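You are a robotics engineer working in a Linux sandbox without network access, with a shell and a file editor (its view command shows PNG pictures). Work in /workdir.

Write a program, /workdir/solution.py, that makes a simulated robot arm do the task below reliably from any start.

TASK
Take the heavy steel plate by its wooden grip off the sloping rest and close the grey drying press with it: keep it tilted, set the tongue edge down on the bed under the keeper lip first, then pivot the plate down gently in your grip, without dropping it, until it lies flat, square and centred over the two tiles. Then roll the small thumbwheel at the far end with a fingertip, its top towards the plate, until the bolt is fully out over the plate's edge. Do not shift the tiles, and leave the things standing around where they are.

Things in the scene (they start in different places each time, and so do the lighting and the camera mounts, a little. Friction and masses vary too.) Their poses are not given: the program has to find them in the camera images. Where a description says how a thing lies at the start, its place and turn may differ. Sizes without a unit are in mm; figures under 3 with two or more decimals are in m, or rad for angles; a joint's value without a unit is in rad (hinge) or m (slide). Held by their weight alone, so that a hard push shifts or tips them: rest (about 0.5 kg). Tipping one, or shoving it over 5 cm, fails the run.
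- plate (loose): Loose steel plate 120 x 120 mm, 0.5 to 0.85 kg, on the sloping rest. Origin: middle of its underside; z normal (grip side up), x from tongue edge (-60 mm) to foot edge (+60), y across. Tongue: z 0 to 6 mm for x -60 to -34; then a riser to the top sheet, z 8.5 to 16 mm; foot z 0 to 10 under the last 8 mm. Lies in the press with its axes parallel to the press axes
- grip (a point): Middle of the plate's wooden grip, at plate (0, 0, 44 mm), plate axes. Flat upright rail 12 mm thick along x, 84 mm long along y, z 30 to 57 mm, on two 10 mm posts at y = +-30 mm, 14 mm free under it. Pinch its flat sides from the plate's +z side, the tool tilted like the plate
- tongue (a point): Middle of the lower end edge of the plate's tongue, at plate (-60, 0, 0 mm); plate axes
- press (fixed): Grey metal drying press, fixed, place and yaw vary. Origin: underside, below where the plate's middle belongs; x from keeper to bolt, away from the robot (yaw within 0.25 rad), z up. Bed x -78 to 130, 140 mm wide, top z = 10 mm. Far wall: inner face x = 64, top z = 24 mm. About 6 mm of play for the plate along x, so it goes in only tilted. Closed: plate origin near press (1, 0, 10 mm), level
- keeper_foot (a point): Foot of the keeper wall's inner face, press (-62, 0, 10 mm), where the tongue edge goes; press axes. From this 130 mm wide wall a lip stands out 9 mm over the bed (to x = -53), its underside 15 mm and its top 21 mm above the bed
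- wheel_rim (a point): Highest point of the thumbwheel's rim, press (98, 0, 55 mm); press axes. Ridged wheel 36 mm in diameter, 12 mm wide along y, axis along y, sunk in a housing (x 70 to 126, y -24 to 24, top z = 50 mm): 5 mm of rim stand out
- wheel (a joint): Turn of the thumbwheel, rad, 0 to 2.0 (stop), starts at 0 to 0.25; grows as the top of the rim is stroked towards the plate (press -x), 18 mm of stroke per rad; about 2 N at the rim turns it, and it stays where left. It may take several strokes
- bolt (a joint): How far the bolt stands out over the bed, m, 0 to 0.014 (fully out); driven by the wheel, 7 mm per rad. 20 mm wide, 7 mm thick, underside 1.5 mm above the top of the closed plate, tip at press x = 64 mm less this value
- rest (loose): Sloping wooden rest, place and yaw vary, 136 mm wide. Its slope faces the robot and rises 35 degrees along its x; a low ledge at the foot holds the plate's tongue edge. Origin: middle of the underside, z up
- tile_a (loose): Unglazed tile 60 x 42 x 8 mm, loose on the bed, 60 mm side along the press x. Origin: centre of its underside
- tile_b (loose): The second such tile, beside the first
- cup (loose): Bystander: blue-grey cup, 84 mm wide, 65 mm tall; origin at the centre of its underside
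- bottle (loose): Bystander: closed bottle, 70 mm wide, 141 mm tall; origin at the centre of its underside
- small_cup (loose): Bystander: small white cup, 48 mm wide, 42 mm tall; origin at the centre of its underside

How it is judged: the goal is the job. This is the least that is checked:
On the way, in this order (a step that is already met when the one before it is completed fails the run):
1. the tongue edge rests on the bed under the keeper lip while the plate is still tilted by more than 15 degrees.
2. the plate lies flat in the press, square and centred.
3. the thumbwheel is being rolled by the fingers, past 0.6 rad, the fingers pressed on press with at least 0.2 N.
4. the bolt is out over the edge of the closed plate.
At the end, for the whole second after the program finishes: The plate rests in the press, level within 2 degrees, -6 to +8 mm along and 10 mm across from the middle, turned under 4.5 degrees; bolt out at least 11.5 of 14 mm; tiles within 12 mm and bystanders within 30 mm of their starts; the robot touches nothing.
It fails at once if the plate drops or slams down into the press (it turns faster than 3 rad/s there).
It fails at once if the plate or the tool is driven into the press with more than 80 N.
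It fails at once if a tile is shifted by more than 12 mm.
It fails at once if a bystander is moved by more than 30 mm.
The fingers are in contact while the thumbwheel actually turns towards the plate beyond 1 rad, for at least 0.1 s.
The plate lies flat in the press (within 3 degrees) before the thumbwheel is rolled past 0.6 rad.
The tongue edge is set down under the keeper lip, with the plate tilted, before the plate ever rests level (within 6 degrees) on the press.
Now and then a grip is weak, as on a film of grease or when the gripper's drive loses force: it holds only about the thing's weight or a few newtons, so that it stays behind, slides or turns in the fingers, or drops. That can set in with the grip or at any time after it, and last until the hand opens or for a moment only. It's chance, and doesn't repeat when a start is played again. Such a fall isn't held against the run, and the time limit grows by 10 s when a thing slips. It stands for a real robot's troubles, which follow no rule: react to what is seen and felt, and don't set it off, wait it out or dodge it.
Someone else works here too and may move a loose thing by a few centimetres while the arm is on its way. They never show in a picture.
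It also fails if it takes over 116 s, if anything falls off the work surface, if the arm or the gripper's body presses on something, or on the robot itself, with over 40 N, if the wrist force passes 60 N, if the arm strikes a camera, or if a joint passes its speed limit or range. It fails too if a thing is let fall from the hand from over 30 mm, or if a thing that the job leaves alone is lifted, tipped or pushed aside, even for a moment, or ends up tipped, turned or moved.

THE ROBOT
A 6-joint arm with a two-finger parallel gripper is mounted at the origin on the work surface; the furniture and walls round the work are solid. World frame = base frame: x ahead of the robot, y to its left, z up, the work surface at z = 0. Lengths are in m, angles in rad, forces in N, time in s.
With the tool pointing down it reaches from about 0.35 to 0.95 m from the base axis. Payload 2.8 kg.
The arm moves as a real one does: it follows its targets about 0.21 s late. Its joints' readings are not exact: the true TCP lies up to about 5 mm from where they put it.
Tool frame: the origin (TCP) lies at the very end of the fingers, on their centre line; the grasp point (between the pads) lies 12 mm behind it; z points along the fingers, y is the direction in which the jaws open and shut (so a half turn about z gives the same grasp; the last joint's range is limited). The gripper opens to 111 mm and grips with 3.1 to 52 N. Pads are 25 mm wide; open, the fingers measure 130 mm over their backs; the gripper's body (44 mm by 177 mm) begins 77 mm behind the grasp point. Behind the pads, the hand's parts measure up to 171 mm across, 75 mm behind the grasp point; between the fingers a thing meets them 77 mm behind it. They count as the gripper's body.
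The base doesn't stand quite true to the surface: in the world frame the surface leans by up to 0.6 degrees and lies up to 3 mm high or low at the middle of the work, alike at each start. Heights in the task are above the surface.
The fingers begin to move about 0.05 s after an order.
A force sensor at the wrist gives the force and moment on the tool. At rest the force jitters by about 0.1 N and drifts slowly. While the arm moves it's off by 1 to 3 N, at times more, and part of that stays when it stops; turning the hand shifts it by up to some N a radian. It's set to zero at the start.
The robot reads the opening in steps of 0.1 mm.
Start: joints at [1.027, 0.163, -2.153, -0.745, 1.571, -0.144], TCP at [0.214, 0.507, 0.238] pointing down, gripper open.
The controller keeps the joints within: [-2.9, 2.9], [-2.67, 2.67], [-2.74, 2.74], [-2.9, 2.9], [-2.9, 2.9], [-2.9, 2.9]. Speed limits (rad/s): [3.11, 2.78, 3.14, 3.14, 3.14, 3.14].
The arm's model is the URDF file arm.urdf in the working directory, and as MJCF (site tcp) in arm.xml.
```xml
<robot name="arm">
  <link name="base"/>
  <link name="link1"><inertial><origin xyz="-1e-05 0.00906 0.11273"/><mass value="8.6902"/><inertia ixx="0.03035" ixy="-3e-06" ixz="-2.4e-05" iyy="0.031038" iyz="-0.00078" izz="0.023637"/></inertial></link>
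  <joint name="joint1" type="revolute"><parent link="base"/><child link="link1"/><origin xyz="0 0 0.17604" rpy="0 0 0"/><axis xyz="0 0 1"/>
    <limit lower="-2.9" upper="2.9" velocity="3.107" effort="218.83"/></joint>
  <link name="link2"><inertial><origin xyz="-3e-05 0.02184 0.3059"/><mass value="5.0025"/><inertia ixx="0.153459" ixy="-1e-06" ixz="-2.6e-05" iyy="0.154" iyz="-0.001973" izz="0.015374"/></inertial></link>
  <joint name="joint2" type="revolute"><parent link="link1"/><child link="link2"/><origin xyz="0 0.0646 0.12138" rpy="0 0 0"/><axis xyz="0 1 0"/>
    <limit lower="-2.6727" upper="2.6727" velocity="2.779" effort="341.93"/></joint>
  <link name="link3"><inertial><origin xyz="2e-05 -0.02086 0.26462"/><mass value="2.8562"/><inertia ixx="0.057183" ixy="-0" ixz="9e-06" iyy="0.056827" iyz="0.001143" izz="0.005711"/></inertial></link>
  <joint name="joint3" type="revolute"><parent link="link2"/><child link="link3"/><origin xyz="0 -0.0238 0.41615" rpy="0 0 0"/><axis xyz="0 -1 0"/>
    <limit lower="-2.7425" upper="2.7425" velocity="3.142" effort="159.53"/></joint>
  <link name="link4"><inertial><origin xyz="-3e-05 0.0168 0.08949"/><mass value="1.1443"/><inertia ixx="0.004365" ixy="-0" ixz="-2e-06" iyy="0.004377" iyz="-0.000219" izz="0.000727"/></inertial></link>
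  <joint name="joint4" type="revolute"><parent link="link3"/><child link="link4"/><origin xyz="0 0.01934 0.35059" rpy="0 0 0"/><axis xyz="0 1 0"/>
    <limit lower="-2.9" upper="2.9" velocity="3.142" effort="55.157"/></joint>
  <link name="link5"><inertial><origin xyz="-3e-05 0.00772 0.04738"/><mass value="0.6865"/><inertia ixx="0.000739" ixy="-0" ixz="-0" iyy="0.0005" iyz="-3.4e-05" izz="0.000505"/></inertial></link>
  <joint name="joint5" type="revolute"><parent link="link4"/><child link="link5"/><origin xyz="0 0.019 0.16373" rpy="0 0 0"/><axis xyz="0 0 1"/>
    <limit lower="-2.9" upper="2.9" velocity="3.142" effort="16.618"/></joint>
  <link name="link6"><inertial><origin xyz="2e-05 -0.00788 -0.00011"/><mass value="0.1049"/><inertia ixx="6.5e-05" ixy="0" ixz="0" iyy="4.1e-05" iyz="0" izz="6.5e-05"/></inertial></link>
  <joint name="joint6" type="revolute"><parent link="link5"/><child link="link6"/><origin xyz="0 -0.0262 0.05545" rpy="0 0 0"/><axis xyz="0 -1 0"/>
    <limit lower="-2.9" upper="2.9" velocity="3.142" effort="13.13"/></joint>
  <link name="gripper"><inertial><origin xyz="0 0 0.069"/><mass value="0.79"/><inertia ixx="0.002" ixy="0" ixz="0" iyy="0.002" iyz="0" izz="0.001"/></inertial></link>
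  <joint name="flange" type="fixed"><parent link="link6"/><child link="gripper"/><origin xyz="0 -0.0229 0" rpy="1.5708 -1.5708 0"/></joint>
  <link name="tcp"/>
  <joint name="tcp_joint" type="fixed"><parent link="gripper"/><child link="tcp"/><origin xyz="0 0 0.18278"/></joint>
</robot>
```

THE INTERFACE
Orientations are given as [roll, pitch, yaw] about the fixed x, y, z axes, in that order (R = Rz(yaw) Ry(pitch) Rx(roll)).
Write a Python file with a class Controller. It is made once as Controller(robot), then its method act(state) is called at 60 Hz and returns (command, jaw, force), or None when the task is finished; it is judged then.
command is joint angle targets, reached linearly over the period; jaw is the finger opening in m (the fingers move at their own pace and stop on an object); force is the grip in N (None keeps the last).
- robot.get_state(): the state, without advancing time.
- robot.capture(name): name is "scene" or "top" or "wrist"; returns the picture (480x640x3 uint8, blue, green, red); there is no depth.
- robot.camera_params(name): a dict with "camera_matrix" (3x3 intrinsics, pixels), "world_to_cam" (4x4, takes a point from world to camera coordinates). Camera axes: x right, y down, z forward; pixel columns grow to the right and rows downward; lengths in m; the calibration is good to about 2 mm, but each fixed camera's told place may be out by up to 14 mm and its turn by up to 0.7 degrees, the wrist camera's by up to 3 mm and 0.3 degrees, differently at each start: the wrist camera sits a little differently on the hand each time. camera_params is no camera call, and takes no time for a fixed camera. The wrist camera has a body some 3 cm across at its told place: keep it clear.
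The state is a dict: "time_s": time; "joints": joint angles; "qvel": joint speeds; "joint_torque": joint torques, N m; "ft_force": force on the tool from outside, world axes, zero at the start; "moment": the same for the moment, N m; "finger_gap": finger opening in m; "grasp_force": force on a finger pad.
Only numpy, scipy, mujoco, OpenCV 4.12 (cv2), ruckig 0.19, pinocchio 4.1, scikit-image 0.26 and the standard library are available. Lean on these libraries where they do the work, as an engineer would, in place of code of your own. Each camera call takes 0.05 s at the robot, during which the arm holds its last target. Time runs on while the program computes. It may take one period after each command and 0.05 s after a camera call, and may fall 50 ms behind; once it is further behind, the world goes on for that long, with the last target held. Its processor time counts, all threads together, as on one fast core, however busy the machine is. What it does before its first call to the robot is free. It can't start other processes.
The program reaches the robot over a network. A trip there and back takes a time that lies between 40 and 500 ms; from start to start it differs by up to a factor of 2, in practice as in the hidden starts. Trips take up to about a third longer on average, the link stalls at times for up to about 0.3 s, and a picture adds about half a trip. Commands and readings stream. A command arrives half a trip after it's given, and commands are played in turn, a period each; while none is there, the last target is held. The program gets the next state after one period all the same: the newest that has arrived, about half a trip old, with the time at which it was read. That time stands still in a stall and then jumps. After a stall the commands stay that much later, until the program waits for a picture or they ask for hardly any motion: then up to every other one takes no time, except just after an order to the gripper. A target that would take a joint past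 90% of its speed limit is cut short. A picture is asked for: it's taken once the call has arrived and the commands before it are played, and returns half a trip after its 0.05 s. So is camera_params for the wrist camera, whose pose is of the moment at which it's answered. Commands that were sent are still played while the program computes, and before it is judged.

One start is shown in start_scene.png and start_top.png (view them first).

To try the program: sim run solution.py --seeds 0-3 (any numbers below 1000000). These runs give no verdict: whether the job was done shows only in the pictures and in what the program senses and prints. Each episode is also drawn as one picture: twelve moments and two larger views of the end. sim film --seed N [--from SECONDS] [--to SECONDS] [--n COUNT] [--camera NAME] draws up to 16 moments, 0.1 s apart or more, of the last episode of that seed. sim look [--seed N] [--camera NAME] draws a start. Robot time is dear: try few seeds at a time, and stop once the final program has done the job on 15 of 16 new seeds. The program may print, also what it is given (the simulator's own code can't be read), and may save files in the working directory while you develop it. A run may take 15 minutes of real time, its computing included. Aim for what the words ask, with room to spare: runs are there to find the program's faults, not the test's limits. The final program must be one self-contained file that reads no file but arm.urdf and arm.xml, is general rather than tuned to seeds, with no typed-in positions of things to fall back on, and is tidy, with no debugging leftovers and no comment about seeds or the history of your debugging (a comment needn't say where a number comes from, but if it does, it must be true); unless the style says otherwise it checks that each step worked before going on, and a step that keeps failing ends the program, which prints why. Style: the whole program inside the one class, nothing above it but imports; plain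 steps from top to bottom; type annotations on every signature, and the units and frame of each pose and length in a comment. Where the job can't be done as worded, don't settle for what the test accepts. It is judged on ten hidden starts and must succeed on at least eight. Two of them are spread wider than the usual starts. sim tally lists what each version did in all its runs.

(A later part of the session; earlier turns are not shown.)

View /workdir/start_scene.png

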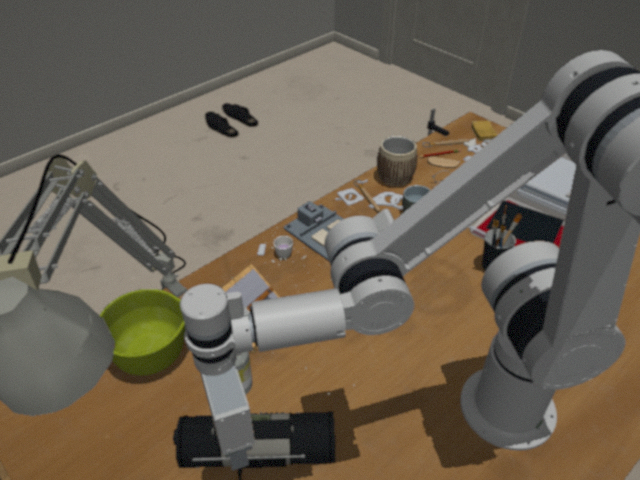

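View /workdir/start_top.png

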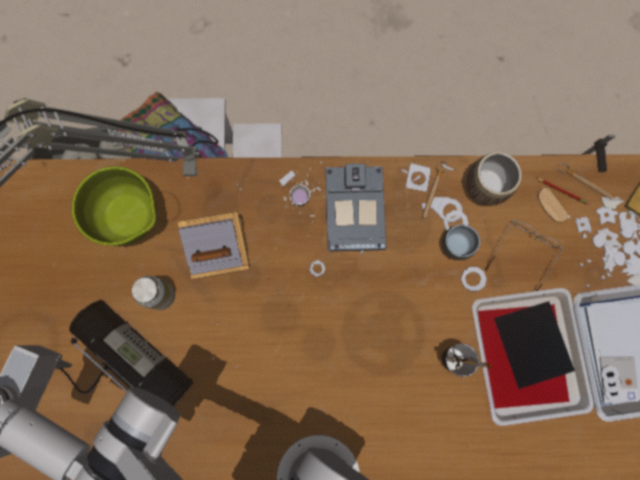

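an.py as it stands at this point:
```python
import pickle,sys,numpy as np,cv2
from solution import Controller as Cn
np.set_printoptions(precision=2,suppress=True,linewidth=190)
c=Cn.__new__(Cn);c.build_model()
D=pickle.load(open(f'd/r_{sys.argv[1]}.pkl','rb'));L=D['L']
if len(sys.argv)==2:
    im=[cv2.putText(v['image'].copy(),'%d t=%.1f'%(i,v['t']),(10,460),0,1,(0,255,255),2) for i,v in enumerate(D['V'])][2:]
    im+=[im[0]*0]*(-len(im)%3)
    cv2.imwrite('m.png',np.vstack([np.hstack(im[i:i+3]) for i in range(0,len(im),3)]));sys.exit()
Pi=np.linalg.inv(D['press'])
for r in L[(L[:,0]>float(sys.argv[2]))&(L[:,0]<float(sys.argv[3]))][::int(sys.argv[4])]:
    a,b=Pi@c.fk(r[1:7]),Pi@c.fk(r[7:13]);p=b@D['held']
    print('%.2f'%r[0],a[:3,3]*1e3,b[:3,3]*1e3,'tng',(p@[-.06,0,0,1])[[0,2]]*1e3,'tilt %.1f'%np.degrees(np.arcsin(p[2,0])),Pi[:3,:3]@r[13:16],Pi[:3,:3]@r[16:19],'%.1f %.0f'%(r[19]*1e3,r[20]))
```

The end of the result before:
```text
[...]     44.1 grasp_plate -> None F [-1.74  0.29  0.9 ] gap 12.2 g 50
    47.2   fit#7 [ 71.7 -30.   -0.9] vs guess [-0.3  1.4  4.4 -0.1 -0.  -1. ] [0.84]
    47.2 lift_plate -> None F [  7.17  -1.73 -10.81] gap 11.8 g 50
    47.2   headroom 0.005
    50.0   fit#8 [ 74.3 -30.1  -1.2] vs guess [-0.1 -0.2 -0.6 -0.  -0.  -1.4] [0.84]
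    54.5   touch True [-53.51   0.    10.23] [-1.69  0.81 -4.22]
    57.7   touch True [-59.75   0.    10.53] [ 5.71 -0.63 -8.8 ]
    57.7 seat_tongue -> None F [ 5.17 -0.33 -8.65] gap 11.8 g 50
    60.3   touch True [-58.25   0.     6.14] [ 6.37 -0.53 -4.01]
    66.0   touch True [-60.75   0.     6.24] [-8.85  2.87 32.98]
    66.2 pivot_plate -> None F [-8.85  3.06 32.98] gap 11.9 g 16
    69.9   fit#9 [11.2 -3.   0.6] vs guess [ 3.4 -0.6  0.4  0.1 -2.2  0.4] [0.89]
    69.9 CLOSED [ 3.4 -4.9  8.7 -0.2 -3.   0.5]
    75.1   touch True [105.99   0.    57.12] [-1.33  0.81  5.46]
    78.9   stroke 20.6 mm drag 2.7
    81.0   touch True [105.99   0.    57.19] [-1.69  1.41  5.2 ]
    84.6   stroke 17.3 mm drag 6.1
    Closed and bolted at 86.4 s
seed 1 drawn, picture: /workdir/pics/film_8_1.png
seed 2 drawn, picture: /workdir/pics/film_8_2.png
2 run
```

```bash
cd /workdir; python an.py 554_-180; python an.py 554_-180 24 35 12;python an.py 554_-180 54 62 15; python an.py 446_288 20.5 33 15
```

View /workdir/m.png

```text
24.01 [-17.57   3.35  67.11] [-18.21   3.65  69.03] tng [47.61 75.8 ] tilt -29.9 [-0.2  -0.03 -6.73] [-0.41  1.1  -0.01] 11.8 50
24.23 [-17.57   3.35  66.51] [-18.53   3.76  68.26] tng [47.29 74.99] tilt -29.9 [ 0.02 -0.13 -6.42] [-0.42  1.11  0.  ] 11.8 50
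24.41 [-17.57   3.35  65.91] [-18.76   3.89  67.72] tng [47.06 74.42] tilt -29.8 [ 0.08 -0.22 -5.7 ] [-0.44  1.02  0.01] 11.8 50
24.62 [-17.64   3.35  67.84] [-18.09   3.59  67.55] tng [47.72 74.38] tilt -29.9 [-0.4   0.16 -2.93] [-0.3   1.02  0.03] 11.8 50
24.80 [-18.24   3.35  67.84] [-17.57   3.48  67.45] tng [48.22 74.39] tilt -30.0 [-1.44  0.17  0.08] [-0.18  1.    0.06] 11.8 50
25.01 [-18.84   3.35  67.84] [-17.25   3.48  67.22] tng [48.54 74.25] tilt -30.1 [-1.07  0.63  4.97] [0.1  0.64 0.08] 11.8 50
25.21 [-19.44   3.35  67.84] [-17.01   3.49  67.04] tng [48.77 74.13] tilt -30.2 [-0.35  0.5   7.74] [0.23 0.25 0.06] 11.9 50
25.43 [-20.04   3.35  67.84] [-17.02   3.51  67.03] tng [48.76 74.12] tilt -30.2 [-0.23  0.46  7.57] [0.23 0.25 0.05] 11.9 50
25.60 [-20.63   3.35  67.84] [-17.     3.51  67.03] tng [48.78 74.13] tilt -30.2 [-0.16  0.34  7.69] [0.24 0.26 0.05] 11.9 50
25.82 [-21.23   3.35  67.84] [-17.     3.49  67.06] tng [48.78 74.18] tilt -30.2 [-0.37  1.19  6.92] [0.32 0.32 0.08] 11.9 50
26.02 [-21.83   3.35  67.84] [-17.18   2.85  67.28] tng [48.59 74.44] tilt -30.2 [0.61 1.27 3.99] [0.22 0.33 0.06] 11.8 50
26.22 [-22.43   3.35  67.84] [-19.13   3.16  67.28] tng [46.66 74.32] tilt -30.1 [ 2.1  -0.5   6.21] [-0.04 -0.26 -0.13] 11.8 50
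26.43 [-23.03   3.35  67.84] [-20.02   3.26  67.26] tng [45.77 74.24] tilt -30.1 [ 2.09 -0.54  5.18] [-0.07 -0.19 -0.12] 11.8 50
26.62 [-23.63   3.35  67.84] [-21.06   3.39  67.24] tng [44.74 74.15] tilt -30.0 [ 2.33 -0.63  5.02] [-0.08 -0.15 -0.1 ] 11.8 50
26.82 [-24.23   3.35  67.84] [-22.08   3.57  67.18] tng [43.73 74.02] tilt -30.0 [ 2.05 -0.63  4.68] [-0.09 -0.11 -0.1 ] 11.8 50
27.00 [-24.83   3.35  67.84] [-22.53   3.59  67.38] tng [43.27 74.24] tilt -30.0 [ 4.61 -0.07  2.05] [-0.06 -0.57 -0.09] 11.8 50
27.23 [-22.83   3.35  67.82] [-23.     3.58  67.67] tng [42.8  74.55] tilt -30.0 [ 8.08  0.7  -0.79] [-0.03 -1.03 -0.1 ] 11.8 50
27.43 [-21.4    3.35  67.44] [-23.4    3.53  67.9 ] tng [42.39 74.81] tilt -30.0 [ 9.59  1.26 -3.06] [-0.03 -1.38 -0.16] 11.8 50
27.62 [-21.39   3.35  67.44] [-23.77   3.44  68.27] tng [42.03 75.22] tilt -30.0 [11.06  1.31 -3.63] [-0.05 -1.61 -0.19] 11.8 50
27.81 [-21.39   3.35  67.44] [-24.     3.36  68.56] tng [41.79 75.55] tilt -30.1 [11.78  1.48 -3.08] [-0.01 -1.77 -0.23] 11.8 50
28.02 [-21.38   3.35  67.34] [-24.     3.38  68.56] tng [41.79 75.55] tilt -30.1 [11.48  1.85 -3.12] [ 0.   -1.76 -0.22] 11.8 50
28.23 [-21.16   3.35  67.18] [-24.     3.37  68.54] tng [41.79 75.53] tilt -30.1 [11.8   1.76 -2.95] [-0.02 -1.76 -0.23] 11.8 50
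28.36 [-20.53   3.35  66.74] [-24.     3.35  68.56] tng [41.79 75.55] tilt -30.1 [11.4   1.77 -3.24] [-0.02 -1.76 -0.22] 11.8 50
28.62 [-19.49   3.35  65.99] [-23.99   3.34  68.6 ] tng [41.8  75.59] tilt -30.1 [9.69 0.75 1.11] [-0.   -1.6  -0.25] 12.0 16
28.82 [-18.07   3.35  64.9 ] [-23.97   3.35  68.58] tng [41.82 75.56] tilt -30.1 [10.35  0.53  2.52] [ 0.02 -1.84 -0.29] 12.0 16
29.02 [-16.49   3.35  63.61] [-23.51   3.16  68.36] tng [42.31 75.01] tilt -29.8 [8.69 3.34 1.14] [ 0.39 -1.43  0.01] 12.0 16
29.22 [-14.95   3.35  62.26] [-22.93   1.72  67.98] tng [42.98 73.86] tilt -29.1 [9.76 3.34 2.21] [ 0.49 -1.65  0.08] 12.0 16
29.43 [-13.45   3.35  60.86] [-21.81   0.54  67.19] tng [44.21 71.67] tilt -27.9 [10.23  3.32  2.47] [ 0.45 -1.79  0.08] 12.0 16
29.62 [-12.     3.35  59.41] [-20.35   0.38  66.14] tng [45.77 68.86] tilt -26.4 [10.06  2.84  2.08] [ 0.39 -1.74  0.05] 12.0 16
29.82 [-10.59   3.35  57.9 ] [-18.65   0.25  64.86] tng [47.52 65.46] tilt -24.5 [9.58 2.56 1.52] [ 0.32 -1.72  0.01] 12.0 16
30.00 [-9.24  3.35 56.35] [-17.25   0.17  63.64] tng [48.92 62.41] tilt -22.9 [9.43 1.96 2.44] [ 0.28 -1.74 -0.01] 12.0 16
30.21 [-7.93  3.35 54.75] [-15.6    0.08  62.16] tng [50.49 58.75] tilt -21.1 [9.27 2.45 2.56] [ 0.27 -1.76 -0.02] 11.9 16
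30.42 [-6.68  3.35 53.11] [-13.98  -0.04  60.62] tng [51.97 55.04] tilt -19.2 [9.57 2.04 3.09] [ 0.28 -1.73 -0.04] 11.9 16
30.62 [-5.48  3.35 51.42] [-12.41  -0.12  59.  ] tng [53.31 51.25] tilt -17.3 [9.28 1.86 3.59] [ 0.27 -1.72 -0.05] 11.9 16
30.82 [-4.34  3.35 49.68] [-11.    -0.16  57.36] tng [54.44 47.52] tilt -15.5 [9.24 1.69 4.2 ] [ 0.28 -1.68 -0.06] 11.9 16
31.02 [-3.25  3.35 47.91] [-9.66 -0.24 55.78] tng [55.45 43.95] tilt -13.7 [9.5  1.57 4.33] [ 0.29 -1.64 -0.09] 11.9 16
31.23 [-2.22  3.35 46.1 ] [-8.3  -0.28 53.96] tng [56.39 39.98] tilt -11.8 [9.5  1.59 4.43] [ 0.31 -1.57 -0.09] 11.9 16
31.42 [-1.3   3.35 44.35] [-7.1  -0.34 52.25] tng [57.13 36.29] tilt -10.1 [8.75 1.72 5.18] [ 0.32 -1.52 -0.1 ] 12.0 16
31.62 [-0.64  3.35 43.02] [-5.86 -0.37 50.32] tng [57.8  32.23] tilt -8.1 [9.2  1.73 4.94] [ 0.33 -1.47 -0.12] 12.0 16
31.82 [-0.22  3.35 42.14] [-4.76 -0.4  48.4 ] tng [58.29 28.28] tilt -6.3 [9.48 1.98 4.44] [ 0.32 -1.51 -0.15] 12.0 16
32.01 [-0.04  3.35 41.73] [-3.78 -0.43 46.64] tng [58.65 24.7 ] tilt -4.6 [8.97 2.28 4.32] [ 0.33 -1.47 -0.16] 12.0 16
32.23 [-0.02  3.35 41.69] [-2.85 -0.46 44.73] tng [58.87 20.85] tilt -2.8 [8.88 1.9  4.26] [ 0.3  -1.42 -0.17] 12.0 16
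32.42 [-0.02  3.35 41.69] [-2.22 -0.49 43.38] tng [58.96 18.16] tilt -1.6 [9.01 1.82 3.83] [ 0.29 -1.42 -0.18] 12.0 16
32.61 [-0.02  3.35 41.69] [-1.87 -0.53 42.74] tng [58.99 16.74] tilt -0.9 [-2.14  2.34 18.42] [0.96 0.62 0.24] 12.0 16
32.83 [-0.02  3.35 41.69] [-1.77 -0.66 42.73] tng [58.92 16.33] tilt -0.5 [-4.16  2.16 19.96] [0.95 0.91 0.25] 11.9 16
33.02 [-0.02  3.35 41.69] [-1.73 -0.69 42.71] tng [58.93 16.23] tilt -0.4 [-5.1   2.29 21.62] [1.02 1.03 0.24] 11.9 16
33.22 [-0.02  3.35 41.69] [-1.72 -0.72 42.7 ] tng [58.93 16.2 ] tilt -0.4 [-5.32  2.33 21.99] [1.04 1.07 0.26] 11.9 16
33.42 [-0.02  3.35 41.69] [-1.72 -0.72 42.71] tng [58.93 16.21] tilt -0.4 [-5.    2.11 22.17] [1.05 1.09 0.27] 11.9 16
33.62 [-0.02  3.35 41.69] [-1.7  -0.67 42.72] tng [58.95 16.23] tilt -0.4 [-5.32  2.31 22.21] [1.04 1.09 0.26] 11.9 16
33.80 [-0.02  3.35 42.29] [-1.7  -0.7  42.71] tng [58.95 16.22] tilt -0.4 [-5.01  2.24 22.26] [1.04 1.09 0.26] 11.9 16
34.02 [-0.02  3.35 42.29] [-1.7  -0.71 42.71] tng [58.95 16.22] tilt -0.4 [-5.1   2.14 22.3 ] [1.04 1.08 0.26] 11.9 16
34.23 [-0.02  3.35 42.29] [-1.7  -0.7  42.72] tng [58.94 16.23] tilt -0.4 [-5.35  2.32 22.06] [1.04 1.08 0.26] 11.9 16
34.42 [-0.02  3.35 42.29] [-1.72 -0.72 42.76] tng [58.9  16.22] tilt -0.4 [ 3.48  1.86 10.52] [ 0.46 -0.61 -0.11] 11.8 50
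34.62 [-0.02  3.35 42.29] [-3.16  0.36 41.23] tng [57.25 14.2 ] tilt 0.1 [-0.39  0.27 -0.15] [-0.14  0.   -0.  ] 31.1 0
34.82 [ 1.05  3.35 46.05] [-0.96  2.49 42.01] tng [59.47 15.07] tilt 0.0 [-0.01 -0.21 -0.02] [-0.13 -0.01  0.01] 54.7 0
54.02 [-14.74  -2.29  63.15] [-15.63  -1.96  64.96] tng [-54.5   11.29] tilt 29.9 [-1.37  0.08 -7.35] [-0.11  1.11  0.  ] 11.8 50
54.27 [-14.74  -2.29  62.4 ] [-15.96  -1.82  64.18] tng [-54.85  10.54] tilt 29.9 [-1.19  0.26 -5.87] [-0.16  0.97  0.02] 11.8 50
54.52 [-14.75  -2.28  64.28] [-15.08  -2.16  63.97] tng [-53.85  10.24] tilt 30.0 [-1.96  0.47 -3.9 ] [-0.2   1.   -0.01] 11.8 50
54.77 [-15.46  -2.28  64.28] [-14.64  -2.31  63.63] tng [-53.32   9.84] tilt 30.1 [-2.3   1.44  0.17] [-0.15  0.82  0.04] 11.8 50
55.02 [-16.21  -2.28  64.28] [-14.34  -2.25  63.27] tng [-52.95   9.42] tilt 30.2 [-2.32  2.53  5.67] [-0.1   0.46  0.12] 11.8 50
55.27 [-16.96  -2.28  64.28] [-14.3   -2.2   63.18] tng [-52.89   9.32] tilt 30.2 [-2.11  2.9   6.6 ] [-0.09  0.4   0.14] 11.8 50
55.52 [-17.71  -2.28  64.28] [-14.28  -2.18  63.19] tng [-52.87   9.32] tilt 30.2 [-2.39  2.86  6.84] [-0.04  0.44  0.14] 11.8 50
55.77 [-18.46  -2.28  64.28] [-14.28  -2.26  63.24] tng [-52.86   9.36] tilt 30.2 [-3.2   1.12  3.94] [-0.39  0.87 -0.04] 11.8 50
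56.02 [-19.2   -2.28  64.28] [-15.85  -2.77  63.38] tng [-54.5    9.56] tilt 30.1 [ 0.59 -0.3   4.13] [-0.61 -0.1   0.07] 11.8 50
56.27 [-19.95  -2.28  64.28] [-17.4   -2.59  63.29] tng [-56.14   9.54] tilt 30.0 [0.84 0.04 4.21] [-0.63 -0.1   0.06] 11.8 50
56.52 [-20.7   -2.28  64.28] [-18.71  -2.36  63.27] tng [-57.54   9.58] tilt 29.9 [0.78 0.04 3.49] [-0.65 -0.04  0.04] 11.8 50
56.77 [-21.45  -2.28  64.28] [-19.55  -2.3   63.67] tng [-58.41  10.  ] tilt 29.9 [-0.42 -1.43 -1.79] [-0.61  0.55 -0.07] 11.8 50
57.02 [-22.2   -2.28  64.28] [-20.07  -2.21  64.23] tng [-58.86  10.52] tilt 30.0 [ 0.98 -0.51 -6.52] [-0.32  0.52 -0.17] 11.8 50
57.27 [-22.95  -2.28  64.28] [-20.43  -2.2   65.  ] tng [-59.13  11.21] tilt 30.1 [ 2.57  0.   -8.28] [-0.08  0.31 -0.22] 11.8 50
57.52 [-23.7   -2.28  64.28] [-20.77  -2.41  65.79] tng [-59.37  11.94] tilt 30.2 [ 4.46  0.78 -8.48] [-0.02 -0.16 -0.28] 11.8 50
57.77 [-20.76  -2.28  64.22] [-21.08  -2.5   66.47] tng [-59.59  12.55] tilt 30.3 [ 6.32  0.1  -8.9 ] [-0.13 -0.54 -0.38] 11.8 50
58.02 [-19.5   -2.29  63.88] [-21.44  -2.53  67.15] tng [-59.86  13.17] tilt 30.4 [ 8.03  0.39 -9.43] [-0.1  -0.95 -0.41] 11.8 50
58.27 [-19.5   -2.29  63.88] [-21.79  -2.49  67.68] tng [-60.15  13.65] tilt 30.4 [  9.97   0.62 -10.65] [-0.07 -1.27 -0.42] 11.8 50
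58.52 [-19.5   -2.29  63.82] [-21.79  -2.5   67.71] tng [-60.14  13.67] tilt 30.4 [ 10.17   0.92 -11.05] [-0.08 -1.29 -0.42] 11.8 50
58.76 [-19.5   -2.29  63.07] [-21.32  -2.66  67.2 ] tng [-59.72  13.2 ] tilt 30.4 [ 8.45  0.89 -6.83] [ 0.03 -1.13 -0.41] 11.8 50
59.02 [-19.5   -2.29  62.33] [-21.24  -2.74  67.09] tng [-59.66  13.1 ] tilt 30.4 [ 7.85  0.62 -6.58] [ 0.05 -1.04 -0.41] 11.8 50
59.27 [-19.5   -2.29  61.58] [-21.18  -2.74  67.1 ] tng [-59.58  13.1 ] tilt 30.4 [ 6.91  1.31 -7.74] [ 0.15 -0.72 -0.35] 11.8 50
59.52 [-19.5   -2.29  60.83] [-21.03  -2.81  67.12] tng [-59.42  13.12] tilt 30.4 [ 5.16  1.3  -9.07] [ 0.1  -0.26 -0.27] 11.8 50
59.77 [-19.5   -2.29  60.09] [-20.87  -2.89  66.72] tng [-59.27  12.72] tilt 30.4 [ 4.62  0.37 -6.73] [-0.07 -0.27 -0.32] 11.8 50
60.02 [-19.5   -2.29  59.88] [-20.91  -2.86  65.52] tng [-59.37  11.57] tilt 30.3 [ 5.6   0.32 -6.7 ] [-0.05 -0.53 -0.38] 11.8 50
60.27 [-19.5   -2.29  59.38] [-20.88  -2.85  64.52] tng [-59.38  10.6 ] tilt 30.3 [ 6.43  1.15 -2.93] [ 0.04 -0.99 -0.31] 11.8 50
60.52 [-19.29  -2.29  59.22] [-20.63  -2.88  63.96] tng [-59.13  10.04] tilt 30.3 [6.67 3.09 4.  ] [ 0.15 -1.48 -0.17] 11.8 50
60.76 [-18.49  -2.29  58.57] [-20.56  -2.93  63.93] tng [-59.04   9.99] tilt 30.3 [5.81 3.18 3.98] [ 0.19 -1.24 -0.14] 11.8 50
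61.02 [-17.12  -2.29  57.39] [-20.75  -2.81  63.43] tng [-59.27   9.51] tilt 30.2 [8.36 2.69 5.47] [ 0.2  -1.93  0.1 ] 11.9 16
61.27 [-15.32  -2.29  55.74] [-20.48  -2.83  63.17] tng [-59.03   9.27] tilt 30.2 [ 9.7   4.13 11.66] [ 0.49 -2.58  0.26] 11.9 16
61.52 [-13.54  -2.29  53.97] [-19.36  -3.4   62.29] tng [-58.69   8.98] tilt 29.4 [10.44  6.66 13.71] [ 0.95 -2.8   0.53] 11.9 16
61.77 [-11.84  -2.29  52.12] [-17.89  -3.97  61.  ] tng [-58.72   8.83] tilt 27.8 [10.06  5.9  13.38] [ 0.78 -2.76  0.41] 11.9 16
20.52 [-17.2   -2.13  68.43] [-17.16  -2.23  70.09] tng [-53.44  13.05] tilt 30.0 [-3.42  2.47 -9.38] [ 0.44  1.26 -0.07] 11.8 50
20.77 [-17.2   -2.13  67.68] [-17.34  -2.41  69.26] tng [-53.64  12.23] tilt 30.0 [-3.16  2.18 -8.98] [ 0.44  1.26 -0.07] 11.8 50
21.02 [-17.2   -2.13  66.93] [-17.56  -2.64  68.35] tng [-53.88  11.34] tilt 30.0 [-3.21  2.26 -9.27] [ 0.44  1.26 -0.08] 11.8 50
21.26 [-17.23  -2.13  68.24] [-17.57  -2.76  67.93] tng [-53.87  10.89] tilt 30.0 [-2.88  1.81 -5.16] [ 0.21  0.93 -0.11] 11.8 50
21.52 [-17.96  -2.13  68.24] [-17.47  -2.82  67.76] tng [-53.67  10.67] tilt 30.1 [-2.54  2.91  4.16] [0.01 0.25 0.02] 11.8 50
21.77 [-18.71  -2.13  68.24] [-17.39  -2.84  67.71] tng [-53.56  10.6 ] tilt 30.1 [-2.83  3.68  7.58] [0.01 0.08 0.08] 11.8 50
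22.02 [-19.46  -2.13  68.24] [-17.44  -2.82  67.73] tng [-53.59  10.61] tilt 30.1 [-2.79  2.56  6.65] [-0.18  0.11 -0.  ] 11.8 50
22.27 [-20.21  -2.13  68.24] [-17.83  -2.51  67.83] tng [-53.91  10.67] tilt 30.2 [-1.18  0.45  5.12] [-0.48 -0.05 -0.13] 11.8 50
22.52 [-20.96  -2.13  68.24] [-18.23  -2.05  67.85] tng [-54.29  10.68] tilt 30.2 [-1.51  0.32  5.6 ] [-0.5  -0.1  -0.11] 11.8 50
22.77 [-21.71  -2.13  68.24] [-18.65  -1.68  67.87] tng [-54.69  10.68] tilt 30.3 [-1.48  0.73  4.8 ] [-0.48 -0.03 -0.12] 11.8 50
23.02 [-22.46  -2.13  68.24] [-19.04  -1.26  67.9 ] tng [-55.07  10.7 ] tilt 30.3 [-1.41  0.99  4.89] [-0.53 -0.05 -0.13] 11.8 50
23.27 [-23.21  -2.13  68.24] [-19.63  -1.01  67.87] tng [-55.64  10.66] tilt 30.3 [-0.46  3.09  7.14] [-0.22 -0.43  0.09] 11.8 50
23.52 [-23.96  -2.13  68.24] [-20.25  -1.06  67.82] tng [-56.23  10.6 ] tilt 30.3 [ 0.68  3.02 10.52] [-0.3  -0.85  0.11] 11.8 50
23.77 [-24.7   -2.13  68.24] [-20.78  -1.12  67.83] tng [-56.72  10.58] tilt 30.3 [ 1.19  3.22 13.4 ] [-0.35 -1.15  0.15] 11.8 50
24.02 [-25.45  -2.13  68.24] [-21.49  -1.18  67.82] tng [-57.42  10.57] tilt 30.4 [ 0.99  3.02 13.  ] [-0.42 -1.15  0.11] 11.8 50
24.27 [-26.2   -2.13  68.24] [-22.19  -1.2   67.82] tng [-58.11  10.55] tilt 30.4 [ 0.97  2.95 13.88] [-0.38 -1.24  0.16] 11.8 50
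24.52 [-26.95  -2.13  68.24] [-22.96  -1.16  67.85] tng [-58.88  10.58] tilt 30.4 [ 0.96  2.71 11.61] [-0.4  -1.01  0.08] 11.8 50
24.76 [-23.48  -2.13  68.24] [-23.53  -1.16  68.  ] tng [-59.44  10.73] tilt 30.4 [4.24 2.85 9.78] [-0.3  -1.66  0.33] 11.8 50
25.02 [-22.    -2.13  67.84] [-23.86  -1.22  68.14] tng [-59.71  10.84] tilt 30.4 [7.75 4.04 7.83] [ 0.06 -2.29  0.65] 11.8 50
25.27 [-22.    -2.13  67.84] [-23.98  -1.18  68.22] tng [-59.81  10.9 ] tilt 30.5 [8.86 4.36 7.27] [ 0.16 -2.5   0.74] 11.8 50
25.52 [-22.    -2.13  67.84] [-23.97  -1.18  68.21] tng [-59.86  10.92] tilt 30.4 [8.99 5.74 5.92] [ 0.54 -2.5   0.67] 11.8 50
25.77 [-21.81  -2.13  67.58] [-23.99  -1.13  68.21] tng [-59.89  10.93] tilt 30.4 [9.23 6.11 6.03] [ 0.6  -2.5   0.65] 11.8 50
26.02 [-21.    -2.13  67.  ] [-23.97  -1.2   68.21] tng [-59.86  10.92] tilt 30.4 [9.18 5.11 5.45] [ 0.38 -2.52  0.62] 11.9 16
26.26 [-19.57  -2.13  65.93] [-23.96  -1.19  68.22] tng [-59.87  10.94] tilt 30.4 [9.45 5.33 5.61] [ 0.42 -2.53  0.6 ] 11.9 16
26.52 [-17.65  -2.13  64.39] [-23.14  -1.09  67.68] tng [-59.71  10.83] tilt 29.7 [7.4  2.31 6.28] [-0.14 -2.1   0.25] 11.9 16
26.77 [-15.73  -2.13  62.7 ] [-21.73  -1.05  66.72] tng [-59.72  10.8 ] tilt 28.3 [6.9  1.47 7.9 ] [-0.27 -2.1   0.18] 11.9 16
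27.02 [-13.87  -2.13  60.93] [-19.78  -0.93  65.31] tng [-59.75  10.78] tilt 26.2 [6.47 1.41 8.02] [-0.36 -1.96  0.12] 11.9 16
27.26 [-12.09  -2.13  59.09] [-17.77  -0.79  63.73] tng [-59.78  10.76] tilt 24.1 [6.15 0.66 8.39] [-0.45 -1.9   0.09] 11.9 16
27.52 [-10.38  -2.13  57.16] [-15.69  -0.71  61.84] tng [-59.84  10.63] tilt 21.7 [6.69 0.52 8.78] [-0.46 -1.91  0.1 ] 11.9 16
27.77 [-8.76 -2.13 55.16] [-13.66  -0.66  59.83] tng [-59.87  10.49] tilt 19.3 [6.92 0.68 8.78] [-0.49 -1.95  0.15] 12.0 16
28.02 [-7.21 -2.13 53.1 ] [-11.85  -0.58  57.88] tng [-59.94  10.35] tilt 17.1 [7.64 0.78 8.66] [-0.48 -1.98  0.19] 12.0 16
28.27 [-5.75 -2.13 50.96] [-10.05  -0.52  55.78] tng [-59.99  10.21] tilt 14.9 [8.17 0.44 8.18] [-0.47 -2.03  0.21] 12.0 16
28.52 [-4.37 -2.13 48.76] [-8.38 -0.44 53.57] tng [-60.11  10.03] tilt 12.6 [9.08 0.52 8.03] [-0.45 -2.08  0.24] 12.2 16
28.77 [-3.09 -2.13 46.49] [-6.79 -0.43 51.27] tng [-60.22   9.84] tilt 10.3 [9.4  0.76 7.76] [-0.45 -2.09  0.28] 12.2 16
29.02 [-1.97 -2.13 44.34] [-5.24 -0.38 48.85] tng [-60.34   9.66] tilt 7.9 [9.73 0.97 6.87] [-0.43 -2.13  0.31] 12.2 16
29.27 [-1.25 -2.13 42.82] [-3.91 -0.35 46.5 ] tng [-60.49   9.47] tilt 5.7 [9.68 0.34 6.2 ] [-0.42 -2.15  0.33] 12.3 16
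29.52 [-0.9  -2.13 42.04] [-2.71 -0.34 44.13] tng [-60.68   9.32] tilt 3.5 [9.74 0.66 5.72] [-0.38 -2.12  0.35] 12.3 16
29.76 [-0.84 -2.13 41.92] [-1.91 -0.35 42.48] tng [-60.76   9.2 ] tilt 2.0 [9.64 0.45 5.47] [-0.39 -2.09  0.34] 12.3 16
30.02 [-0.84 -2.13 41.92] [-1.81  0.26 42.23] tng [-61.19   9.89] tilt 1.0 [-4.12 -3.67 26.29] [-2.08  0.34 -0.17] 12.2 16
30.27 [-0.84 -2.13 41.92] [-1.77  0.56 42.17] tng [-61.29  10.1 ] tilt 0.8 [-5.72 -3.59 29.63] [-2.22  0.68 -0.18] 12.0 16
30.52 [-0.84 -2.13 41.92] [-1.74  0.6  42.18] tng [-61.28  10.13] tilt 0.8 [-6.   -3.83 30.16] [-2.31  0.74 -0.21] 12.0 16
30.76 [-0.84 -2.13 41.92] [-1.75  0.56 42.16] tng [-61.29  10.12] tilt 0.8 [-5.88 -3.83 30.35] [-2.32  0.76 -0.21] 12.0 16
31.02 [-0.84 -2.13 41.92] [-1.76  0.58 42.17] tng [-61.3   10.13] tilt 0.8 [-6.36 -3.77 30.17] [-2.33  0.77 -0.22] 12.0 16
31.27 [-0.84 -2.13 42.16] [-1.76  0.58 42.16] tng [-61.3   10.12] tilt 0.8 [-5.97 -4.17 30.48] [-2.32  0.78 -0.21] 12.0 16
31.52 [-0.84 -2.13 42.16] [-1.77  0.58 42.16] tng [-61.31  10.12] tilt 0.8 [-5.98 -3.8  30.9 ] [-2.32  0.78 -0.21] 12.0 16
31.77 [-0.84 -2.13 42.16] [-1.79  0.62 42.17] tng [-61.33  10.13] tilt 0.8 [-5.15 -2.93 31.12] [-2.14  0.92 -0.22] 11.8 50
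32.01 [-0.84 -2.13 42.16] [-4.27 -0.19 40.  ] tng [-64.18   8.66] tilt 0.1 [-3.16  2.34 -0.11] [ 0.13  0.02 -0.06] 31.1 0
32.27 [ 1.09 -2.13 48.95] [-2.23 -2.42 40.99] tng [-62.2    9.79] tilt -0.0 [-3.23  2.25  0.2 ] [ 0.12  0.01 -0.06] 58.7 0
32.50 [ 9.15 -2.13 77.17] [-0.92 -2.17 42.12] tng [-60.85  10.85] tilt 0.0 [-3.11  2.48 -0.16] [ 0.12  0.   -0.06] 60.0 0
32.77 [ 17.22  -2.13 105.38] [ 0.35 -2.59 47.3 ] tng [-59.67  16.19] tilt -0.1 [-3.71  2.58 -0.23] [ 0.13  0.01 -0.07] 60.0 0
```

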